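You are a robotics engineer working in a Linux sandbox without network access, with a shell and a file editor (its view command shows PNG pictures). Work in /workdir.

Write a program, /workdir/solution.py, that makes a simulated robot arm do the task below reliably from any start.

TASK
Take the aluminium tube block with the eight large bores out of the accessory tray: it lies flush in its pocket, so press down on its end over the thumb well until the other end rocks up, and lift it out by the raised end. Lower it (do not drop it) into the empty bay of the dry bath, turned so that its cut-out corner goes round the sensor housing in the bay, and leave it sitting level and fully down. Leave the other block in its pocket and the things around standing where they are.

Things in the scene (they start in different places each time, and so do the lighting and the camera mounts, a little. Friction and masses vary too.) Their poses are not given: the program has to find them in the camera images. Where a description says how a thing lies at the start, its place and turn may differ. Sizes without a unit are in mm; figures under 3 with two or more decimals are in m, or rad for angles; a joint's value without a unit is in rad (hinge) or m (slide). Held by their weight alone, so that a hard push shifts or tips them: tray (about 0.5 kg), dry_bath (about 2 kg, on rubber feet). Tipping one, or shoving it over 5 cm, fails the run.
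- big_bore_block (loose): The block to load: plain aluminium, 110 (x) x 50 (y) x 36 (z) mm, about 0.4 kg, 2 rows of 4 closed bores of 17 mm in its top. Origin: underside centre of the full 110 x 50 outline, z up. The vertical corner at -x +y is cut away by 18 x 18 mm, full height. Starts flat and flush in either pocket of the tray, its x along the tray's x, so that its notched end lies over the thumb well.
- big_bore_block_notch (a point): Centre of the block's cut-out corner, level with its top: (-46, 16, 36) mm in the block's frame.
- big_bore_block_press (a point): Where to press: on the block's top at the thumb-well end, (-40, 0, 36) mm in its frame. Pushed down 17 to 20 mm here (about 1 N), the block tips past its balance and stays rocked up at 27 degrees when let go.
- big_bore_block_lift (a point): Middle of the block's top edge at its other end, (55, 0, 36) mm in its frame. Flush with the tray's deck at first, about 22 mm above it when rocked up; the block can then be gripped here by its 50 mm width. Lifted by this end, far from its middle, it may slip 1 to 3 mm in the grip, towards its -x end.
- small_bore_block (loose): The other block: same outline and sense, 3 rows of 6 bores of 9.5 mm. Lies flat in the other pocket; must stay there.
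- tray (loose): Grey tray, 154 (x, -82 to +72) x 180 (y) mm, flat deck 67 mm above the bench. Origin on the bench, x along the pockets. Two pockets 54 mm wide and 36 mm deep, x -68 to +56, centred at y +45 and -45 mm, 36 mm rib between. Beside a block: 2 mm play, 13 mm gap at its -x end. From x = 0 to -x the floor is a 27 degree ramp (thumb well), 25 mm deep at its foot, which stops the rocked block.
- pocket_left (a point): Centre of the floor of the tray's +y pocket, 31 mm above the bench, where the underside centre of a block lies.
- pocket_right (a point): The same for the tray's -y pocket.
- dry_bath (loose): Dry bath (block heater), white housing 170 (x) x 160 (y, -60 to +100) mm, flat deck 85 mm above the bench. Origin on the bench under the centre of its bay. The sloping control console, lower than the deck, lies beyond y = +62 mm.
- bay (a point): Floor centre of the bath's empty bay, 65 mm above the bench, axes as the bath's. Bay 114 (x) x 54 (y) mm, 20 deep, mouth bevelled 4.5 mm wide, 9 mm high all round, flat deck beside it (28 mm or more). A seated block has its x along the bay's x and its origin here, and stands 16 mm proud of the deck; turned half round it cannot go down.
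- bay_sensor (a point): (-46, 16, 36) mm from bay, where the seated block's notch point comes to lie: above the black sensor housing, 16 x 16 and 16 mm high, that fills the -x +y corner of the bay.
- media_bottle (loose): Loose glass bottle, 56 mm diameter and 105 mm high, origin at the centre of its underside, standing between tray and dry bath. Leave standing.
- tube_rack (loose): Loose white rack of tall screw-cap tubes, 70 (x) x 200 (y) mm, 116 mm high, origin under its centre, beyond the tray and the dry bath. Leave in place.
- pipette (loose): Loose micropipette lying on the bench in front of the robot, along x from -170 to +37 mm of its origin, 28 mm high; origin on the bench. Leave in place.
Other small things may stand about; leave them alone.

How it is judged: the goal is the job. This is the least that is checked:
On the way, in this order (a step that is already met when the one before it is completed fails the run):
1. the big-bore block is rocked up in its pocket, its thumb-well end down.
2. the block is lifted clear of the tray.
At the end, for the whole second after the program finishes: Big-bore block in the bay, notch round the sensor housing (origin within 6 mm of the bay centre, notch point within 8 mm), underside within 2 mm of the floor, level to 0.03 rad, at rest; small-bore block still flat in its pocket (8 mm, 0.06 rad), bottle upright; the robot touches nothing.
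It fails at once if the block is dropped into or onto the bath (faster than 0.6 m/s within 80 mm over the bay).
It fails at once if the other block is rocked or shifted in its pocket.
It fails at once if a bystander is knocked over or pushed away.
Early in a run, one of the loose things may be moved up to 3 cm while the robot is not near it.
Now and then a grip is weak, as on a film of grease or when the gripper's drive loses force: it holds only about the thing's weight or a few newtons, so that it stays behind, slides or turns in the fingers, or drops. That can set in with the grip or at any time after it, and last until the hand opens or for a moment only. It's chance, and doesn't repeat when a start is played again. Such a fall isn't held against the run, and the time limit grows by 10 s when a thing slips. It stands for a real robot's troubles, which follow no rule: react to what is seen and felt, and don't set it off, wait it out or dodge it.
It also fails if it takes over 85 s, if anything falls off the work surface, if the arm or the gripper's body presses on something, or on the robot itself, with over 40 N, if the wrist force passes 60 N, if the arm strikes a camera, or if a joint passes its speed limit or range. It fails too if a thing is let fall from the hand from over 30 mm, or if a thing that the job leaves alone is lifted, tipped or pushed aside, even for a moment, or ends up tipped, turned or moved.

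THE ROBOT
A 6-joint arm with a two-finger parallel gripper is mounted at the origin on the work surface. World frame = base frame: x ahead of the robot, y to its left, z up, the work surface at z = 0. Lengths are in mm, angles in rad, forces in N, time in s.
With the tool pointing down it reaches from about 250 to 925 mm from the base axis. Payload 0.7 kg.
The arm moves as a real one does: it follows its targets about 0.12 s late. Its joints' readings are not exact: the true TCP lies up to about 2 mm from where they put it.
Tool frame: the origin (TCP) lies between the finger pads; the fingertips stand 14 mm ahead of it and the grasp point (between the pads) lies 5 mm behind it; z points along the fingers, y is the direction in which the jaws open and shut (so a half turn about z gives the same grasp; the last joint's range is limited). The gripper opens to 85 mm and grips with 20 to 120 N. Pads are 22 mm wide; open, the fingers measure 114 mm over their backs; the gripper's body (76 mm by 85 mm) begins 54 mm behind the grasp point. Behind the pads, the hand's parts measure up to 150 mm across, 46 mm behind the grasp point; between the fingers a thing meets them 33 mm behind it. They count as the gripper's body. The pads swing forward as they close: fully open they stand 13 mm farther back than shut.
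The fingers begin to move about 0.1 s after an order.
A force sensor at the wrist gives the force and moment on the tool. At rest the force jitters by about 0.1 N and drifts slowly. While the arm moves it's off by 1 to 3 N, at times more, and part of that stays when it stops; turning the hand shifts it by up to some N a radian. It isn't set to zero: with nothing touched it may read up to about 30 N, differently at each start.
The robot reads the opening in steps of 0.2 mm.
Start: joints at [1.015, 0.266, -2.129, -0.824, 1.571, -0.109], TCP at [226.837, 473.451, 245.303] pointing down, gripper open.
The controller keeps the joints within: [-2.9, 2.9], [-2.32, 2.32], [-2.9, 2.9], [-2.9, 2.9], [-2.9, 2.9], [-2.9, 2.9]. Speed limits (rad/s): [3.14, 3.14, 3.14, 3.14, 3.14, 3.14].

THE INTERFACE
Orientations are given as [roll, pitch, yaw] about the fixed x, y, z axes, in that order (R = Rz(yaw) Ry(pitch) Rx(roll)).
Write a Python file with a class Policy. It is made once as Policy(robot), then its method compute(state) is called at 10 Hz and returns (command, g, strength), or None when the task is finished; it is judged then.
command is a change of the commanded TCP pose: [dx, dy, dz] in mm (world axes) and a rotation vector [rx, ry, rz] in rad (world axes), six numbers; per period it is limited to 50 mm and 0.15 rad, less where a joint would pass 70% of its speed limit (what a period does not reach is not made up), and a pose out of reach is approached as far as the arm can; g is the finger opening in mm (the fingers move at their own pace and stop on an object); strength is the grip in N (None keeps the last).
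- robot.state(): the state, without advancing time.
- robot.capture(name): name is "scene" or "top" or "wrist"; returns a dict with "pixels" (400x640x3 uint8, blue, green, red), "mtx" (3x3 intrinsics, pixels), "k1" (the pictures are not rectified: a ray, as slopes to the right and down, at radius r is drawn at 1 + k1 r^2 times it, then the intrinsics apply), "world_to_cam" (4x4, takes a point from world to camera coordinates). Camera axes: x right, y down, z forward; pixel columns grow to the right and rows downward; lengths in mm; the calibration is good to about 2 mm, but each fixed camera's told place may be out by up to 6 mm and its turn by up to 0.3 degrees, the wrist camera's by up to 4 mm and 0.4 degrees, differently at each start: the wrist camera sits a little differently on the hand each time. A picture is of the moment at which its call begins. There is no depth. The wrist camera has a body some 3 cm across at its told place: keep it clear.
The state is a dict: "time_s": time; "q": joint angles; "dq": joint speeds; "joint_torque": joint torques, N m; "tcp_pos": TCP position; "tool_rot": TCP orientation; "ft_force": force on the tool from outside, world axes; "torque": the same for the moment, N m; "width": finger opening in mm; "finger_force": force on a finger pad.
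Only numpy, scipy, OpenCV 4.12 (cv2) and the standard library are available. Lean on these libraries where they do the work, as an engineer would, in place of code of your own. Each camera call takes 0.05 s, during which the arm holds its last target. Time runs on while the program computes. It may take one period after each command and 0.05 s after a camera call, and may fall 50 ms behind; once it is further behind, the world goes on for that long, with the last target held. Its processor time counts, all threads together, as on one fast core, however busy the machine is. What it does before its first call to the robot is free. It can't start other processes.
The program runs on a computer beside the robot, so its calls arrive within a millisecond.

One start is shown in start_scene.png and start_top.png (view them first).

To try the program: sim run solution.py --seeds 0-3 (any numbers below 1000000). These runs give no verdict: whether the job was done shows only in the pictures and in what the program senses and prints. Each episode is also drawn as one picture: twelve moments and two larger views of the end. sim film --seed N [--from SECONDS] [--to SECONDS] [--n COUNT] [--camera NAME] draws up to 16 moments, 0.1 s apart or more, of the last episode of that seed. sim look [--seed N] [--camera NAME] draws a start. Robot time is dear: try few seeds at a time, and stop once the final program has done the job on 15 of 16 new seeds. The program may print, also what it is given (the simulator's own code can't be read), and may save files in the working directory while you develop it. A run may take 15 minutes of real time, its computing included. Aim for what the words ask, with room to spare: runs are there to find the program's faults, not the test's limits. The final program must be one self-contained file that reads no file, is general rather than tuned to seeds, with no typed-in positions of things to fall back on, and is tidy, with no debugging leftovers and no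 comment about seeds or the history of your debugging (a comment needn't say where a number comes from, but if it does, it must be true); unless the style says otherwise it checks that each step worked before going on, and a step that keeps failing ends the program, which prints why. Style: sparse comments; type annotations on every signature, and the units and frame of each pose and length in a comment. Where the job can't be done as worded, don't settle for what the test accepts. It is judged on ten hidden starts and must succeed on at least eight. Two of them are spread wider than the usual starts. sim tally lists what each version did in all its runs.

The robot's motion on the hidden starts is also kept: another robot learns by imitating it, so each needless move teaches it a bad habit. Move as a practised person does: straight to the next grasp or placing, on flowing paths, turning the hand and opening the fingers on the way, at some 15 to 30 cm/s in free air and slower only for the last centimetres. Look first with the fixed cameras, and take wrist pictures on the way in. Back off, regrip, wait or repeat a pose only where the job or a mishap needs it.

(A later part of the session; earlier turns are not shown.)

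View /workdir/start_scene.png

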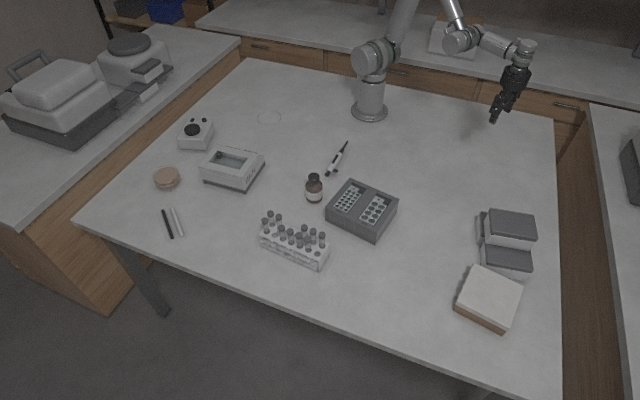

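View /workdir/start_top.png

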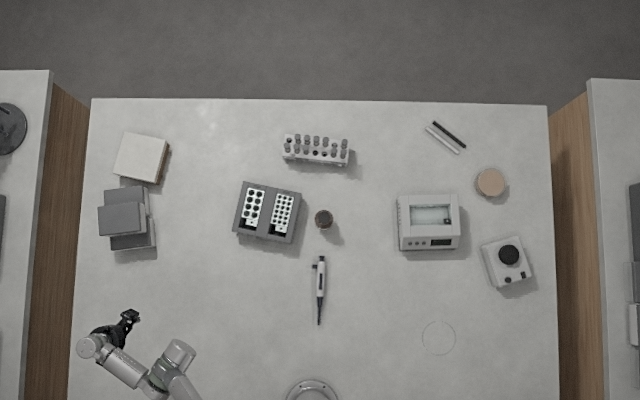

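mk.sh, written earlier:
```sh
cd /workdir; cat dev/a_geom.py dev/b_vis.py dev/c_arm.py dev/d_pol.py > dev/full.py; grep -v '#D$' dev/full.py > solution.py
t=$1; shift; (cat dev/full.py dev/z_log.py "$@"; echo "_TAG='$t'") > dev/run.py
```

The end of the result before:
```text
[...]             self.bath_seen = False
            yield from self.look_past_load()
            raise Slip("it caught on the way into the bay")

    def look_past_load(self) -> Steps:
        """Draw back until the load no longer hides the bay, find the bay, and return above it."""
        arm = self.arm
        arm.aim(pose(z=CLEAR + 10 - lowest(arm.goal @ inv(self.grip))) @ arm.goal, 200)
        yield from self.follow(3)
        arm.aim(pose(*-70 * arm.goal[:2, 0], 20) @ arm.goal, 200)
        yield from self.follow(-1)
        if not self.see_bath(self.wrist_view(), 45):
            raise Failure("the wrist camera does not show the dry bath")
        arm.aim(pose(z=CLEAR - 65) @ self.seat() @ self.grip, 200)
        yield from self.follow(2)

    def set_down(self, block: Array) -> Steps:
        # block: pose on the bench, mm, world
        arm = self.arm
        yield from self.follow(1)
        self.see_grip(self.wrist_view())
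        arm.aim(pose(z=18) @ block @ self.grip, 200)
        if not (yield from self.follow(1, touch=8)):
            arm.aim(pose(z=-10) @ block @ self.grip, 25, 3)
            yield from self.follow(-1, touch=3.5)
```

```bash
cd /workdir; PYTHONPATH=dev python3 - <<'E'
from ed import Ed
e=Ed('dev/d_pol.py')
e.rep('class Policy:','''def sound_grips() -> list[tuple[Array, Array, float]]:
    # TCP poses (mm, block frame) for a loose block, each with its best_rest
    grips = [pose(along, 0, 18, roll * np.pi / 2) @ pose(pitch=pitch * np.pi / 12) @ pose(z=out + tip_reach(50)) @ DOWN
             for roll, pitch, along, out in product(range(4), range(24), (2, -22, 25, -42, 42), (14, 7, -4))]
    return [(grip, *best_rest(grip)) for grip in grips if is_sound(grip)]


GRIPS = sound_grips()
# The room the hand needs to come in and close, by the thickness gripped; mm, tool frame.
SWEPT = {width: np.vstack([hand_points(width), hand_points(width + 16), hand_points(width + 16) - 30 * UP])
         for width in (36, 50)}


class Policy:''')
e.between('    def choose_grip','    def pick_up','''    def grips_on(self, block: Array, most: float = np.inf) -> list[tuple[Array, float]]:
        """The possible grips (mm, block frame) on a loose block (mm, world) that leave fewer than most further grips.

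        Each comes with a merit, higher for a safer one and for a shorter way to the bay.
        """
        options = []
        for grip, rest, further in GRIPS:
            hand = block @ grip
            if further < most and lean_of(hand) < 0.85 and reachable(hand) and reachable(pose(z=CLEAR) @ hand):
                turning = abs((joints(hand) - joints(self.arm.goal))[5])
                cost = (self.bench.risk(apply(hand, SWEPT[thickness(grip)])) + 10 * further * (not self.fits_bay(grip))
                        + norm(grip[:3, 3] - BLOCK_CENTRE) / 20 + 2 * (lean_of(hand) + lean_of(rest @ grip)) + turning / 3)
                if np.isfinite(cost):
                    options.append((grip, -cost))
        return options

''')
e.rep('''        self.grip = grip = self.choose_grip(block)
''','''        options = self.grips_on(block)
        if not options:
            raise Failure("the block lies where the fingers cannot get at it")
        self.grip = grip = best_of(options)[0][0]
        note("choose", grip @ DOWN, best_of(options)[0][1])  #D
''')
e.rep('rest, work = best_rest(self.grip)','rest, further = best_rest(self.grip)')
e.rep('np.argsort(detours)[:60:3]','np.argsort(detours)[:150:6]')
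e.between('        if not options or not np.isfinite(work','    def deliver','''        for block, merit in best_of(options, 120):
            if np.isfinite(further - merit) and (further == 1 or any(
                    after > -10 * further for _, after in self.grips_on(block, further))):
                note("spot", block, merit)  #D
                return block
        raise Failure("there is no way to set the block down for a new grip")

''')
e.rep('''        yield from self.follow(-2)
        if not self.is_seated(block):
''','''        for _ in range(2 if self.is_seated(block) else 4):
            yield arm.command()
        if not self.is_seated(block):
''')
e.rep('''pose(z=18) @ block @ self.grip, 200''','''pose(z=14) @ block @ self.grip, 200''')
e.rep('''self.grip, 25, 3)
            yield from self.follow(-1, touch=3.5)''','''self.grip, 15, 3)
            yield from self.follow(-1, touch=3)''')
E
cat > dev/plan.py <<'E'
_PLAN={347:(17,49.82,4),1143:(18,49.93,2)}
TIME_LIMIT=70
E
sh dev/mk.sh h dev/tamper.py dev/plan.py; sim run dev/run.py --seeds 5,11 | grep -v -E ' (survey|tray) ' | cut -c1-200; sim tally | tail -2
```

```text
seed 5: ran (39.08 s, 2.27 s of it while the program computed)
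  peaks (forces smoothed over 0.04 s; joint_speed as a share of its limit): {'wrist_N': 12.35, 'joint_speed': 0.45}
  printed:
    2.9 pocket 45 0.88 0.44 [ 433.9 -271.1   -0.7   -0.     0.    -2.5] 0.95
    5.3 rocked [-1.5  0.4 -0.  -0.  -0.  -0. ] 0.75
    6.1 bath top [495.9 171.2  -0.   -0.    0.   58.6] 0.61 [ 2.06 -1.12]
    6.9 grip [46.2  0.1 36.8 -0.1  0.5 -0. ] 0.51 (47.56 92.89)
    8.0 TAMPER 49.82 4
    8.2 grip [45.5  0.1 35.4 -0.   3.6 -0.4] 0.67 (49.85 5.74)
    8.6   swing [  61.9   -0.    32.3 -177.7   81.4 -179.3] 0.65 0.10
    8.6 grip [  61.9   -0.    32.3 -177.7   81.4 -179.3] 0.10 (49.85 4.03)
    Placing the block anew: it moved in the fingers.
    8.7 grip [  62.9   -0.6   32.  -177.9   79.5  179.5] 0.63 (45.46 94.27)
    8.9 grip [  64.8   -0.6   31.4 -178.2   81.9  179.1] 0.53 (45.46 94.29)
    9.0 grip [ 64.   -0.8  31.7 179.5  82.5 176.9] 0.64 (45.46 94.36)
    9.0 spot [659.  295.6  55.   60.  -90.    0. ] -3.92
    11.0 grip [  63.7   -0.8   31.8 -179.4   81.8  177.8] 0.74 (45.46 94.45)
    15.4 inspect [659.   295.59  55.  ] [ 659.   297.2   54.9 -104.9  -90.   165.5] 0.65
    17.5 inspect2 [ 659.   297.2   54.9 -104.9  -90.   165.5] 0.60 [ 659.   297.2   54.9 -104.9  -90.   165.5]
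    17.5 choose [23.3  0.  30.3 -0.  60.   0. ] -13.86
    18.8 closer [ 659.9  296.2   55.  -169.8  -90.  -129.2] 0.68
    21.0 grip [28.   0.7 31.4  0.2 59.6  0.2] 0.63 (48.71 94.82)
    21.0 spot [650.  285.6  17.    0.  -18.   90. ] -2.97
    23.4 grip [24.8  0.1 30.4  0.4 60.   0.3] 0.56 (48.71 94.52)
    28.9 inspect [650.   285.56  17.  ] [653.4 284.9  -0.1   0.   -0.   89.7] 0.85
    28.9 choose [ 2.   0.  35.5 -0.   0.   0. ] -0.90
    30.7 closer [653.1 285.   -0.3  -0.   -0.   89.6] 0.84
    32.9 grip [ 3.2 -0.1 39.  -0.1  0.9  0.2] 0.79 (47.37 92.90)
    34.4 grip [ 3.2 -0.1 38.9 -0.2  0.8  0. ] 0.77 (47.37 92.83)
    34.4 bath [489.3 182.5  -0.5  -0.   -0.   56.4] 0.73
    35.1 grip [ 3.3  0.  38.9 -0.4  0.5 -0. ] 0.76 (47.37 92.84)
    35.1 bath [489.  182.9  -0.6  -0.    0.   56.4] 0.72
    36.7 down -1.04
    37.7 placed [ 1.2 -0.8 -0.8 -0.1 -0.1 -0.2] 0.90
    The block is seated in the bay.
    log data/run_h_347.pkl
seed 11: ran (49.37 s, 5.27 s of it while the program computed)
  peaks (forces smoothed over 0.04 s; joint_speed as a share of its limit): {'wrist_N': 9.96, 'joint_speed': 0.52}
  printed:
    1.7 pocket -45 0.89 0.41 [503.6 328.6  -1.8   0.    0.  -30.5] 0.79
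    4.2 rocked [-1.  -0.2  0.   0.   0.   0. ] 0.70
    5.0 bath top [ 622.6 -153.4   -0.     0.    -0.    64.7] 0.62 [ 8.95 -1.59]
    5.8 grip [47.5  0.1 36.8  0.   0.4  0.3] 0.59 (47.37 92.83)
    7.0 TAMPER 49.93 2
    7.2 grip [47.5  0.5 36.2 -0.2  3.   0.1] 0.68 (49.85 2.12)
    Looking for the block: it slipped out of the fingers.
    8.5 homes (0.24 0.16) (0.07 7.01)
    9.4 new [594  32   0] 1.16
    9.4 new [706  40   0] 0.90
    9.4 new [742 -64   0] 0.68
    10.3 inspect [594  32   0] [629.8  55.2  35.9 180.    0.    4.4] 0.68
    12.4 inspect2 [630.2  55.2  35.9 180.    0.    4. ] 0.63 [630.2  55.2  35.9 180.    0.    4. ]
    12.4 choose [ 42.   -0.    0.5 180.    0.    0. ] -56.08
    13.7 closer [ 630.2   55.8   35.7 -180.    -0.     4.4] 0.57
    15.9   swing [  43.7    0.7   -4.9 -179.9   -0.8   -0.2] 0.36 0.33
    15.9 grip [ 41.3  -0.8   0.5 180.   -0.1  -0. ] 0.33 (47.37 92.97)
    15.9 spot [670. 200.  36. 180.   0.  60.] -4.10
    17.7 grip [  41.8   -0.2   -0.8 -179.9   -0.4   -0.2] 0.67 (47.37 92.97)
    22.5 inspect [670. 200.  36.] [670.1 199.   35.9 180.   -0.   60.2] 0.73
    24.3 inspect2 [670.1 199.   35.9 180.   -0.   60.2] 0.72 [670.1 199.   35.9 180.   -0.   60.2]
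    24.3 choose [ 14.4  -0.    5.6 180.  -45.    0. ] -24.17
    26.0 closer [671.2 200.9  35.3 180.    0.   60.3] 0.69
    28.2 grip [  15.9   -0.1    4.2 -179.8  -45.1   -0.2] 0.61 (48.13 95.52)
    28.2 spot [690. 242.  55. -90. -90.   0.] -3.85
    31.0 grip [  16.5   -0.1    4.  -179.9  -44.2    0. ] 0.67 (48.13 95.38)
    35.9 inspect [690. 242.  55.] [691.1 277.8  54.9 132.2 -90.  -42.7] 0.65
    37.9 inspect2 [690.7 241.8  54.9  -9.3 -90.  -81.2] 0.48 [690.7 241.8  54.9  -9.3 -90.  -81.2]
    Looking for the block: it is not where it was set down.
    39.1 homes (0.00 -0.01) (0.00 -1.00)
    39.8 new [726  56   0] 1.16
    39.8 new [618  32   0] 1.05
    39.8 new [762 -48   0] 0.92
    40.7 inspect [726  56   0] [ 672.8  -39.8   36.  -180.    -0.   -16.1] 0.39
    42.4 inspect [618  32   0] [640.1 -21.8 110.1 -90.    0.  154.2] 0.51
    44.5 inspect2 [640.1 -21.8 110.1 -90.    0.  154.2] 0.26 [624.5 -54.2 110.1 -90.   -0.  -25.8]
    45.9 inspect [762 -48   0] [ 700.8 -134.2  110.   -90.    -0.    64. ] 0.60
    48.0 inspect2 [ 700.8 -134.2  110.   -90.    -0.    64. ] 0.42 [ 700.8 -134.2  110.    90.     0.  -116. ]
    Stopped: the block is nowhere to be seen.
    log data/run_h_1143.pkl
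seed 5 drawn, picture: /workdir/pics/film_46_5.png
seed 11 drawn, picture: /workdir/pics/film_46_11.png
2 run
version 11, dev/run.py: 2 runs, on seeds 5,11; peak wrist force 12 N, highest fall 33 mm, largest shift of a thing to be left alone 99 mm
The program as it stands hasn't run.
```

```bash
cd /workdir; PYTHONPATH=dev python3 - <<'E'
from ed import Ed
e=Ed('dev/d_pol.py')
e.rep('def inspect(self, spot: Array)','def inspect(self, spot: Array, least: float)')
e.rep('return its pose (mm, world) or None."""','return its pose (mm, world), or None below least agreement."""')
e.rep('"""Look for the block around a spot','"""Look around a spot');e.rep("(mm, world); return its pose (mm, world), or None","(mm, world); return the block's pose (mm, world), or None")
e.rep('if score > 0.5 and (block','if score > least and (block');e.rep('if score > 0.5 else None','if score > least else None')
e.rep('self.inspect(spot)','self.inspect(spot, 0.48)');e.rep('self.inspect(block[:3, 3])','self.inspect(block[:3, 3], 0.35)')
e.rep('''            self.mend, share = calibrate_wrist(View(self.robot.capture("wrist")), self.arm.hand)
''','''            mend, share = calibrate_wrist(View(self.robot.capture("wrist")), self.arm.hand)
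            self.mend = mend if share > 0.5 else np.eye(4)  # the told wrist camera's pose: mm, true camera frame
''')
e.rep('if share > 0.5 and min(tray_score, bath_score) > 0.25','if min(tray_score, bath_score) > 0.22')
e.rep('the cameras do not show the tray, the dry bath and the fingers','the top camera does not show the tray and the dry bath')
e.rep('''        yield from self.follow(1)
        view = self.wrist_view()
        self.see_grip(view)
        if not self.see_bath''','''        yield from self.follow(4)
        arm.aim(pose(z=-14) @ arm.goal)
        yield from self.follow(2)
        view = self.wrist_view()
        self.see_grip(view)
        if not self.see_bath''')
e.rep('''        spin = float((joints(above) - joints(arm.goal))[[0, 5]] @ (1, -1))
        levelled = pose(yaw=-spin) @ above
''','''        levelled = pose(yaw=spin_between(above, arm.goal)) @ above  # TCP pose: mm, world
''')
e.rep('''block @ self.grip
        if arm.goal[2, 3]''','''block @ self.grip  # TCP pose: mm, world
        if arm.goal[2, 3]''')
e.rep('''BLOCK_CENTRE[None])[0]
        cells''','''BLOCK_CENTRE[None])[0]  # mm, world
        cells''')
e.rep('''        expected = hand @ inv(self.grip)
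''','''        expected = hand @ inv(self.grip)  # block pose: mm, world
''')
e.rep('''    def see_grip(self, view: View) -> None:
''','''    def see_grip(self, view: View) -> None:
        """Measure how the block sits in the fingers."""
''')
e.rep('''                cost = (self.bench.risk(apply(hand, SWEPT[thickness(grip)])) + 10 * further * (not self.fits_bay(grip))
                        + norm(grip[:3, 3] - BLOCK_CENTRE) / 20 + 2 * (lean_of(hand) + lean_of(rest @ grip)) + turning / 3)''','''                cost = (self.bench.risk(apply(hand, SWEPT[thickness(grip)])) + turning / 3
                        + 10 * further * (not self.fits_bay(grip)) + norm(grip[:3, 3] - BLOCK_CENTRE) / 20
                        + 2 * (lean_of(hand) + lean_of(rest @ grip)))''')
e.rep('''                block = self.seat()
                load''','''                block = self.seat()  # where it is to go: mm, world
                load''')
e=Ed('dev/c_arm.py')
e.rep('''        spin = float((joints(goal) - joints(self.goal))[[0, 5]] @ (1, -1))''','''        spin = spin_between(self.goal, goal)''')
e.rep('class Failure','''def spin_between(start: Array, end: Array) -> float:
    # rad about world z between two TCP poses (mm, world), the way round that the last joint allows
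    change = joints(end) - joints(start)
    return float(change[0] - change[5])


class Failure''')
e=Ed('dev/b_vis.py')
e.rep('''(0, 0, 1, 0, 0, 1)) -> Array:
''','''(0, 0, 1, 0, 0, 1)) -> Array:
    # ends and spacing: mm, own frame
''')
e.rep('''z: float, step: float) -> Array:
''','''z: float, step: float) -> Array:
    # mm, own frame
''')
e.rep('''roll: float = 0) -> Array:
''','''roll: float = 0) -> Array:
    # mm and rad, own frame
''')
e.rep('''def block_edges(step: float) -> Array:
''','''def block_edges(step: float) -> Array:
    # mm, block frame
''')
e.rep('''zs: Sequence[float]) -> Array:
''','''zs: Sequence[float]) -> Array:
    # every combination of the coordinates; mm, in the caller's frame
''')
E
sh dev/mk.sh i; wc solution.py; awk 'length>120{print FNR": "length}' solution.py; grep -n 'note(\|seed\|open(' solution.py; python3 - <<'E'
import ast
t=ast.parse(open('/workdir/solution.py').read());src=open('/workdir/solution.py').read()
import re
for n in ast.walk(t):
    if isinstance(n,ast.FunctionDef):
        if n.returns is None or any(a.annotation is None and a.arg!='self' for a in n.args.args): print('ann',n.name)
        if len(re.findall(r'\b'+n.name+r'\b',src))<2: print('unused',n.name)
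E
sed -n 1,400p solution.py
```

```text
 1136  7504 57658 solution.py
unused compute
"""Rock the big-bore block out of its tray and seat it in the dry bath.

Lengths are in mm, angles in rad, forces in N, times in s. A pose is a 4x4 matrix that
takes a thing's own coordinates to the frame named in its comment.
"""
from __future__ import annotations

from collections import deque
from contextlib import suppress
from dataclasses import dataclass
from functools import cached_property
from itertools import product
from typing import Any, Callable, Generator, Sequence

import cv2
import numpy as np
from numpy.linalg import inv, norm
from scipy.spatial.transform import Rotation

Array = np.ndarray
Command = tuple[Array, float, float]
Steps = Generator[Command, None, Any]


def pose(x: float = 0, y: float = 0, z: float = 0,
         roll: float = 0, pitch: float = 0, yaw: float = 0) -> Array:
    # mm and rad, in the parent frame
    out = np.eye(4)
    out[:3, :3] = Rotation.from_euler("xyz", [roll, pitch, yaw]).as_matrix()
    out[:3, 3] = x, y, z
    return out


def apply(poses: Array, points: Array) -> Array:
    # N x 3 points, mm, from the own frame of each pose to its parent frame
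    return points @ np.swapaxes(poses[..., :3, :3], -1, -2) + poses[..., None, :3, 3]


def nudged(poses: Array, steps: Array, pivot: Array) -> Array:
    # steps: shift (mm) and rotation vector (rad) about pivot (mm), all in the pose's own frame
    turn = Rotation.from_rotvec(steps[..., 3:]).as_matrix()
    change = np.zeros(steps.shape[:-1] + (4, 4))
    change[..., :3, :3] = turn
    change[..., :3, 3] = steps[..., :3] + pivot - turn @ pivot
    change[..., 3, 3] = 1
    return poses @ change


def lean_of(hand: Array) -> float:
    # rad between straight down and the tool axis of a TCP pose in the world
    return float(np.arccos(np.clip(-hand[2, 2], -1, 1)))


def yaw_of(place: Array) -> float:
    # rad, about the parent frame's z
    return float(np.arctan2(place[1, 0], place[0, 0]))


# An edge model has one row per edge point: place (mm), direction, and the normals of the
# two faces that meet there, all in the thing's own frame.

def line(a: Sequence[float], b: Sequence[float], step: float,
         faces: Sequence[float] = (0, 0, 1, 0, 0, 1)) -> Array:
    # ends and spacing: mm, own frame
    span = np.subtract(b, a)
    count = max(2, round(norm(span) / step))
    points = a + np.outer((np.arange(count) + 0.5) / count, span)
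    return np.hstack([points, np.tile([*span / norm(span), *faces], (count, 1))])


def rectangle(x0: float, x1: float, y0: float, y1: float, z: float, step: float) -> Array:
    # mm, own frame
    corners = [(x0, y0, z), (x1, y0, z), (x1, y1, z), (x0, y1, z)]
    return np.vstack([line(corners[i - 1], corners[i], step) for i in range(4)])


def circle(x: float, y: float, z: float, radius: float, count: int, roll: float = 0) -> Array:
    # mm and rad, own frame
    spokes = [pose(x, y, z, roll) @ pose(yaw=(i + 0.5) * 2 * np.pi / count) @ pose(radius) for i in range(count)]
    return np.array([spoke[:3, [3, 1, 2, 2]].T.ravel() for spoke in spokes])


def block_edges(step: float) -> Array:
    # mm, block frame
    outline = np.array([(55, -25, 0), (55, 25, 0), (-37, 25, 0), (-37, 7, 0), (-55, 7, 0), (-55, -25, 0)])
    sides = np.cross(outline - np.roll(outline, 1, axis=0), UP)
    sides /= norm(sides, axis=1, keepdims=True)
    parts = [circle(x, y, 36, 9.6, round(56 / step)) for x, y in BIG_BORES]
    for i in range(6):
        a, b = outline[i - 1], outline[i]
        parts += [line(a, b, step, [*sides[i], *-UP]),
                  line(a + 36 * UP, b + 36 * UP, step, [*sides[i], *UP]),
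                  line(a, a + 36 * UP, step, [*sides[i], *sides[i - 1]])]
    return np.vstack(parts)


def pad_edges() -> Array:
    # tool frame, fingers fully open
    ends = [((-7, 43.9, -0.5), (7, 43.9, -0.5)), ((-11, 43.2, -6), (-11, 43.2, -14)),
            ((11, 44.3, -4), (11, 44.3, -34)), ((11, 43.9, -2), (11, 48.6, -2)),
            ((11, 44.6, -36.5), (11, 46.6, -36.5))]
    return np.vstack([line(np.multiply(a, (1, side, 1)), np.multiply(b, (1, side, 1)),
                           norm(np.subtract(a, b)) / 6, (0, 0, -1, 0, 0, -1))
                      for a, b in ends for side in (-1, 1)])


def box(xs: Sequence[float], ys: Sequence[float], zs: Sequence[float]) -> Array:
    # every combination of the coordinates; mm, in the caller's frame
    return np.array(list(product(xs, ys, zs)), float)


UP = np.array([0.0, 0.0, 1.0])
BIG_BORES = list(product(np.linspace(-23.3, 41.5, 4), (-12, 12)))  # mm, block frame
SMALL_BORES = list(product(np.linspace(-28, 46, 6), (-15.6, 0, 15.6)))  # mm, block frame
BLOCK_CORNERS = box((-55, 55), (-25, 25), (0, 36))  # mm, block frame
BLOCK_CENTRE = np.array([0.0, 0.0, 18.0])  # mm, block frame
BLOCK_EDGES = block_edges(4.5)
BLOCK_TOP_EDGES = BLOCK_EDGES[BLOCK_EDGES[:, 2] > 35]
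PAD_EDGES = pad_edges()
TRAY_EDGES = np.vstack([rectangle(-82, 72, -90, 90, 67, 6)]
                       + [line((-68, y, 67), (-68, y + 54, 67), 6) for y in (-72, 18)]
                       + [line((-68, y, 67), (-38, y, 67), 6) for y in (-18, 72)])
# The tray with the small-bore block in it, for each y (mm, tray frame) of the big-bore block's pocket.
LOADED_TRAY_EDGES = {big_y: np.vstack([TRAY_EDGES, rectangle(-37, 55, -big_y - 25, -big_y + 25, 67, 8)]
                                      + [rectangle(61, 67, y - 10, y + 10, 67, 7) for y in (-45, 45)]
                                      + [circle(x, y - big_y, 67, 6, 7) for x, y in SMALL_BORES])
                     for big_y in (-45, 45)}
BATH_EDGES = np.vstack([rectangle(-61.5, 61.5, -31.5, 31.5, 85, 3.5), rectangle(-57, -41, 11, 27, 81, 5),
                        line((85, -60, 85), (85, 62, 85), 6), line((-85, -60, 85), (-85, 62, 85), 8),
                        line((-85, -60, 85), (85, -60, 85), 8),
                        line((-60, 71.8, 77.6), (1, 71.8, 77.6), 8), line((-60, 89, 63.6), (1, 89, 63.6), 8)]
                       + [circle(x, 80.5, 70.6, 5.3, 8, -0.75) for x in (22, 42, 62)]
                       + [line((85, y + side, 32), (85, y + side, 52), 10, (1, 0, 0.1) * 2)
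                          for y in range(-40, 21, 12) for side in (-2, 2)])


def tip_reach(width: float) -> float:
    # mm from the TCP to the fingertips along tool z, at an opening in mm
    return float(np.sqrt(57**2 - (width / 2 - 6) ** 2) - 43.2)


def hand_parts(width: float) -> list[Array]:
    # corners of convex parts that enclose the fingers and the palm; mm, tool frame
    half, tip = width / 2, tip_reach(width)
    finger = [np.vstack([box((-11, 11), (half, half + 7.5), (tip, tip - 38)),
                         box((-7, 7), (half + 15,), (tip - 7, tip - 38))]),
              np.vstack([box((-19, 19), (half + 1, half + 20), (tip - 40,)),
                         box((-19, 19), (8, 66), (-75,))])]
    return [part * (1, side, 1) for part in finger for side in (-1, 1)] + [box((-38, 19), (-40, 40), (-73, -100))]


class View:
    """A picture and its camera model."""

    def __init__(self, picture: dict[str, Any], mend: Array | None = None) -> None:
        # mend: pose of the told camera in the true camera's frame, mm
        self.grey = cv2.cvtColor(picture["pixels"], cv2.COLOR_BGR2GRAY).astype(np.float32)
        self.smooth = cv2.GaussianBlur(self.grey, (0, 0), 0.8)
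        self.to_cam = np.array(picture["world_to_cam"]) if mend is None else mend @ picture["world_to_cam"]
        self.eye = inv(self.to_cam)[:3, 3]  # mm, world
        self.mtx, self.k1 = np.array(picture["mtx"]), picture["k1"]
        self.open = np.zeros(self.grey.shape, np.uint8)
        self.open[3:-3, 3:-3] = 1

    @cached_property
    def field(self) -> Array:
        return edge_field(self.smooth, self.open, 1.5)

    def project(self, points: Array) -> Array:
        # mm, world -> pixels
        local = points @ self.to_cam[:3, :3].T + self.to_cam[:3, 3]
        depth = np.maximum(local[..., 2], 5)
        x, y = local[..., 0] / depth, local[..., 1] / depth
        bend = 1 + self.k1 * np.minimum(x * x + y * y, 2.5)
        return np.stack([x * bend * self.mtx[0, 0] + self.mtx[0, 2], y * bend * self.mtx[1, 1] + self.mtx[1, 2]], -1)

    def hide(self, corners: Array) -> None:
        # corners of a convex thing that blocks the view; mm, world
        hull = cv2.convexHull(np.round(self.project(corners)).astype(np.int32))
        cv2.fillConvexPoly(self.open, hull, 0)
        cv2.polylines(self.open, [hull], True, 0, 5)
        vars(self).pop("field", None)

    def outline(self, model: Array, place: Array) -> tuple[Array, Array, Array]:
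        # for a pose in the world: the edge points facing the camera (mm, own frame), their pixels and normals
        sight = apply(inv(place), self.eye[None]) - model[:, :3]
        frontal = np.maximum((sight * model[:, 6:9]).sum(1), (sight * model[:, 9:]).sum(1))
        model = model[frontal > 0.2 * norm(sight, axis=1)]
        pixels = self.project(apply(place, model[:, :3]))
        along = self.project(apply(place, model[:, :3] + 0.1 * model[:, 3:6])) - pixels
        return model[:, :3], pixels, along[:, ::-1] * (-1, 1) / (norm(along, axis=1, keepdims=True) + 1e-9)


def edge_field(image: Array, valid: Array, blur: float) -> Array:
    """Edge directions as doubled angles, so that either polarity counts alike."""
    dx, dy = cv2.Sobel(image, -1, 1, 0, scale=0.125), cv2.Sobel(image, -1, 0, 1, scale=0.125)
    weight = valid / (dx * dx + dy * dy + 9)
    return cv2.GaussianBlur(cv2.merge([(dx * dx - dy * dy) * weight, 2 * dx * dy * weight]), (0, 0), blur)


def doubled(normals: Array) -> Array:
    return np.stack([normals[:, 0] ** 2 - normals[:, 1] ** 2, 2 * normals.prod(1)], 1)


def sample(image: Array, pixels: Array) -> Array:
    return cv2.remap(image, pixels.astype(np.float32), None, cv2.INTER_LINEAR, borderMode=cv2.BORDER_REPLICATE)


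def best_of(scored: list[tuple[Array, float]], count: int = 1) -> list[tuple[Array, float]]:
    return sorted(scored, key=lambda entry: -entry[1])[:count]


def fit(view: View, model: Array, guess: Array, slack: Sequence[float],
        reaches: Sequence[float] = (6, 4, 2.5, 2)) -> tuple[Array, float]:
    """Pull a model onto the picture's edges; return its pose and the share of its edge points found."""
    # poses: mm, world; slack: expected error along (mm) and about (rad) the thing's axes; reaches: pixels
    pivot, scale, state, share = model[:, :3].mean(0), np.array(slack, float), np.zeros(6), 0.0
    for reach in reaches:
        points, pixels, normals = view.outline(model, nudged(guess, state * scale, pivot))
        seen = sample(view.open, pixels[None])[0] > 0 if len(points) else np.zeros(0, bool)
        if seen.sum() < 20:
            return guess, 0.0
        points, pixels, normals = points[seen], pixels[seen], normals[seen]
        offsets = np.arange(-reach - 0.5, reach + 0.51, 0.25)
        profile = sample(view.smooth, pixels[:, None] + offsets[:, None] * normals[:, None])
        slope, offsets = np.abs(profile[:, 4:] - profile[:, :-4]), offsets[2:-2]
        best = (slope * np.exp(-0.5 * (offsets / reach) ** 2)).argmax(1)
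        found = (slope[np.arange(len(best)), best] > 2.5) & (np.abs(offsets[best]) < reach)
        moved = view.project(apply(nudged(guess, (state + 0.01 * np.eye(6)) * scale, pivot), points))
        jacobian = 100 * ((moved - pixels) * normals).sum(-1).T
        miss = offsets[best]
        for _ in range(4):
            weighted = jacobian.T * (found / (1 + (3 * miss / reach) ** 2))
            change = np.linalg.solve(weighted @ jacobian + np.eye(6), weighted @ offsets[best] - state)
            miss = offsets[best] - jacobian @ change
        state += change
        share = float(np.mean(found & (np.abs(miss) < 1)))
    return nudged(guess, state * scale, pivot), share


def search(view: View, model: Array, guesses: Sequence[Array], shifts: Array,
           slack: Sequence[float], tries: int = 3) -> tuple[Array, float]:
    """Try every guess at every shift, then fit the most promising."""
    # poses and shifts: mm, world
    ranked = []
    for guess in guesses:
        points, _, normals = view.outline(model[::len(model) // 130 + 1], guess)
        seen = sample(view.field, view.project(apply(guess, points) + shifts[:, None]))
        scores = seen.reshape(len(shifts), -1) @ doubled(normals).ravel() / np.sqrt(len(points))
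        ranked.append((pose(*shifts[scores.argmax()]) @ guess, scores.max()))
    return best_of([fit(view, model, guess, slack) for guess, _ in best_of(ranked, tries)])[0]


def search_bench(view: View, model: Array, guess: Array, radius: float) -> tuple[Array, float]:
    # a thing standing on the bench within radius (mm) of guess (mm, world)
    steps = np.arange(-radius, radius + 1, 3)
    turned = [pose(*guess[:2, 3], yaw=yaw_of(guess) + angle) for angle in np.linspace(-1, 1, 7) * (0.06 + radius / 500)]
    return search(view, model, turned, box(steps, steps, (0,)), (5, 5, 0.5, 0.001, 0.001, 0.05))


def drawing(rectangles: Sequence[Sequence[float]], discs: Sequence[Sequence[float]]) -> Array:
    # a thing from above: (x0, x1, y0, y1, grey) and (x, y, radius, grey); mm, own frame
    x, y = np.meshgrid(np.arange(-129.5, 130), np.arange(-129.5, 130))
    image = np.full(x.shape, 160, np.float32)
    for x0, x1, y0, y1, grey in rectangles:
        image[(x > x0) & (x < x1) & (y > y0) & (y < y1)] = grey
    for x0, y0, radius, grey in discs:
        image[np.hypot(x - x0, y - y0) < radius] = grey
    return detail(cv2.resize(image, None, fx=1 / CELL, fy=1 / CELL, interpolation=cv2.INTER_AREA))


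def detail(image: Array) -> Array:
    return np.tanh((cv2.GaussianBlur(image, (0, 0), 0.7) - cv2.GaussianBlur(image, (0, 0), 4)) / 30)


def tray_drawing(big_y: float) -> Array:
    # big_y: centre of the big-bore block's pocket; mm, tray frame
    shapes = [(-82, 72, -90, 90, 85)]
    for y in (-45, 45):
        shapes += [(-68, 56, y - 27, y + 27, 20), (-37, 55, y - 25, y + 25, 175), (-55, -37, y - 25, y + 7, 175)]
    return drawing(shapes, [(x, y + big_y, 8.5, 35) for x, y in BIG_BORES]
                   + [(x, y - big_y, 5.3, 35) for x, y in SMALL_BORES])


CELL = 4  # mm per cell of the plan of the bench
PLAN = np.stack(np.meshgrid(np.arange(150, 1000, CELL), np.arange(-640, 640, CELL), [0]), -1)[:, :, 0]  # mm, world
TRAY_DRAWINGS = {y: tray_drawing(y) for y in (-45, 45)}
BATH_DRAWING = drawing([(-61, 61, -31, 31, 110), (-54, 54, -24, 24, 140), (-57, -41, 11, 27, 40), (-59, 1, 72, 93, 35)],
                       [(x, 82, 5, 80) for x in (22, 42, 62)])


def cell_of(points: Array) -> Array:
    # mm, world -> column and row of the plan
    return (points[..., :2] - PLAN[0, 0, :2]) / CELL


def match(view: View, template: Array, model: Array, near: Array | None = None) -> tuple[Array, float]:
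    """Find a thing from above by its drawing; return its pose and a score, which its edges must bear out."""
    # poses: mm, world, on the bench
    cells, yaws, half = PLAN, np.radians(np.arange(-180, 180, 5)), len(template) // 2
    if near is not None:
        column, row = np.round(cell_of(near[:3, 3])).astype(int)
        span = half + 12
        cells = PLAN[max(row - span, 0):row + span + 1, max(column - span, 0):column + span + 1]
        yaws = yaw_of(near) + np.radians(np.arange(-21, 22, 3))
    flat, peaks = detail(sample(view.grey, view.project(cells + model[:, 2].max() * UP))), []
    for yaw in yaws:
        turned = cv2.warpAffine(template, cv2.getRotationMatrix2D((half, half), -np.degrees(yaw), 1), template.shape)
        _, score, _, (column, row) = cv2.minMaxLoc(cv2.matchTemplate(flat, turned, cv2.TM_CCOEFF_NORMED))
        peaks.append((pose(*cells[row + half, column + half], yaw=yaw), score))
    fits = [(fit(view, model, guess, (4, 4, 0.1, 0.001, 0.001, 0.04), (2, 1.5, 1.5)), score)
            for guess, score in best_of(peaks, 8)]
    return best_of([(place, share * score) for (place, share), score in fits])[0]


def calibrate_wrist(view: View, hand: Array) -> tuple[Array, float]:
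    """Find the wrist camera's mounting error from where it sees the open fingers."""
    # hand: TCP pose, mm, world; returns the told camera's pose in the true camera's frame, and the fit's share
    steps = np.arange(-6, 6.1, 1)
    shifts = box(steps, steps, steps[::2]) @ hand[:3, :3].T
    seen, share = search(view, PAD_EDGES, [hand], shifts, (3, 3, 3, 0.002, 0.002, 0.003))
    return view.to_cam @ seen @ inv(view.to_cam @ hand), share


def resting(roll: float, pitch: float) -> Array:
    # the block turned by roll and pitch (rad), centred over the origin and touching z = 0; mm, frame of the surface
    turned = pose(roll=roll, pitch=pitch) @ pose(*-BLOCK_CENTRE)
    return pose(z=-apply(turned, BLOCK_CORNERS)[:, 2].min()) @ turned


RESTS = [resting(*np.radians(angles)) for angles in [(0, 0), (0, 90), (0, -90), (90, 0), (-90, 0), (180, 0)]]


def edge_support(view: View, block: Array) -> Array:
    # for each visible edge point of a block pose (mm, world): 1 on a like edge, -1 on a crossing one
    _, pixels, normals = view.outline(BLOCK_EDGES, block)
    support = (sample(view.field, pixels[None])[0] * doubled(normals)).sum(1)
    return support[sample(view.open, pixels[None])[0] > 0]


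def agreement(view: View, block: Array) -> float:
    # 0 to 1: how fully the picture bears out a block pose (mm, world)
    support = edge_support(view, block)
    return float(np.clip(2 * support, -0.4, 1).sum() / (len(support) + 15))


def fit_lying(view: View, block: Array) -> Array:
    # refine a block pose (mm, world) in the horizontal plane
    up = np.abs(block[2, :3])
    return fit(view, BLOCK_EDGES, block, [*(4 - 3.7 * up), *(0.002 + 0.06 * up)], (4, 2.5, 2))[0]


def fit_leaning(view: View, block: Array) -> Array:
    # refine the pose (mm, world) of a block that has its bores up but may lean on something
    steps = [[0, 0, 0, roll, pitch, 0] for roll in (-0.35, 0, 0.35) for pitch in np.linspace(-0.75, 0.75, 7)]
    sight = (view.eye - block[:3, 3]) / norm(view.eye - block[:3, 3])
    shifts = box(range(-9, 10, 3), range(-9, 10, 3), range(-24, 37, 12)) @ [(1, 0, 0), (0, 1, 0), sight]
    return search(view, BLOCK_TOP_EDGES, nudged(block, np.array(steps), 36 * UP), shifts, (4, 4, 4, 0.1, 0.1, 0.1))[0]


def facing(views: Sequence[View], block: Array) -> Array:
    """Choose between a block pose (mm, world) and its half turns, which have the same outline."""
    def fitness(option: Array) -> float:
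        return sum((edge_support(view, fit_lying(view, option)) - 0.15).sum() for view in views)

    return max([block, *nudged(block, np.pi * np.eye(6)[3:], BLOCK_CENTRE)], key=fitness)


def block_candidates(view: View, centre: Array, floor: Callable[[Array], Array]) -> list[Array]:
    """Poses (mm, world) near centre (mm, world) at which some face of the block seems to lie uppermost."""
    step, half, found = 2.5, 25, []
    ticks = np.arange(-65, 66) * step
    cells = np.stack(np.meshgrid(centre[0] + ticks, centre[1] + ticks, [0]), -1)[:, :, 0]
    floors = floor(cells[half:-half, half:-half])
    for rest, level in product(RESTS, np.unique(floors)):
        heights = apply(rest, BLOCK_EDGES[:, :3])[:, 2]
        face = BLOCK_EDGES[heights > heights.max() - 1]
        pixels = view.project(cells + (level + heights.max()) * UP)
        field = edge_field(sample(view.smooth, pixels), sample(view.open, pixels), 0.8)
        left, low, wide, high = cv2.boundingRect((floors == level).astype(np.uint8))
        field, peaks = field[low:low + high + 2 * half, left:left + wide + 2 * half], []
        for yaw in np.radians(np.arange(0, 360, 6)):
            turned = pose(yaw=yaw) @ rest
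            columns, rows = np.round(apply(turned, face[:, :3])[:, :2] / step + half).astype(int).T
            template = np.zeros((2 * half + 1, 2 * half + 1, 2), np.float32)
            template[rows, columns] = -doubled(face[:, 3:6] @ turned[:2, :3].T)
            _, score, _, (column, row) = cv2.minMaxLoc(cv2.matchTemplate(field, template, cv2.TM_CCORR))
            peaks.append((pose(*cells[low + row + half, left + column + half, :2], level) @ turned, score))
        found += [guess for guess, _ in best_of(peaks, 2)]
    return found


def novelty(now: View, earlier: Sequence[View], points: Array) -> Array:
    """How much a fixed camera shows around points (mm, world) that is in none of its earlier pictures."""
    changes = [cv2.GaussianBlur(np.abs(detail(now.grey - view.grey)), (0, 0), 1.5) for view in earlier]
    return sample(np.clip((np.min(changes, axis=0) - 0.08) / 0.15, 0, 1), now.project(points))


def clutter(image: Array) -> Array:
    # 1 where a picture shows something other than bare bench
```

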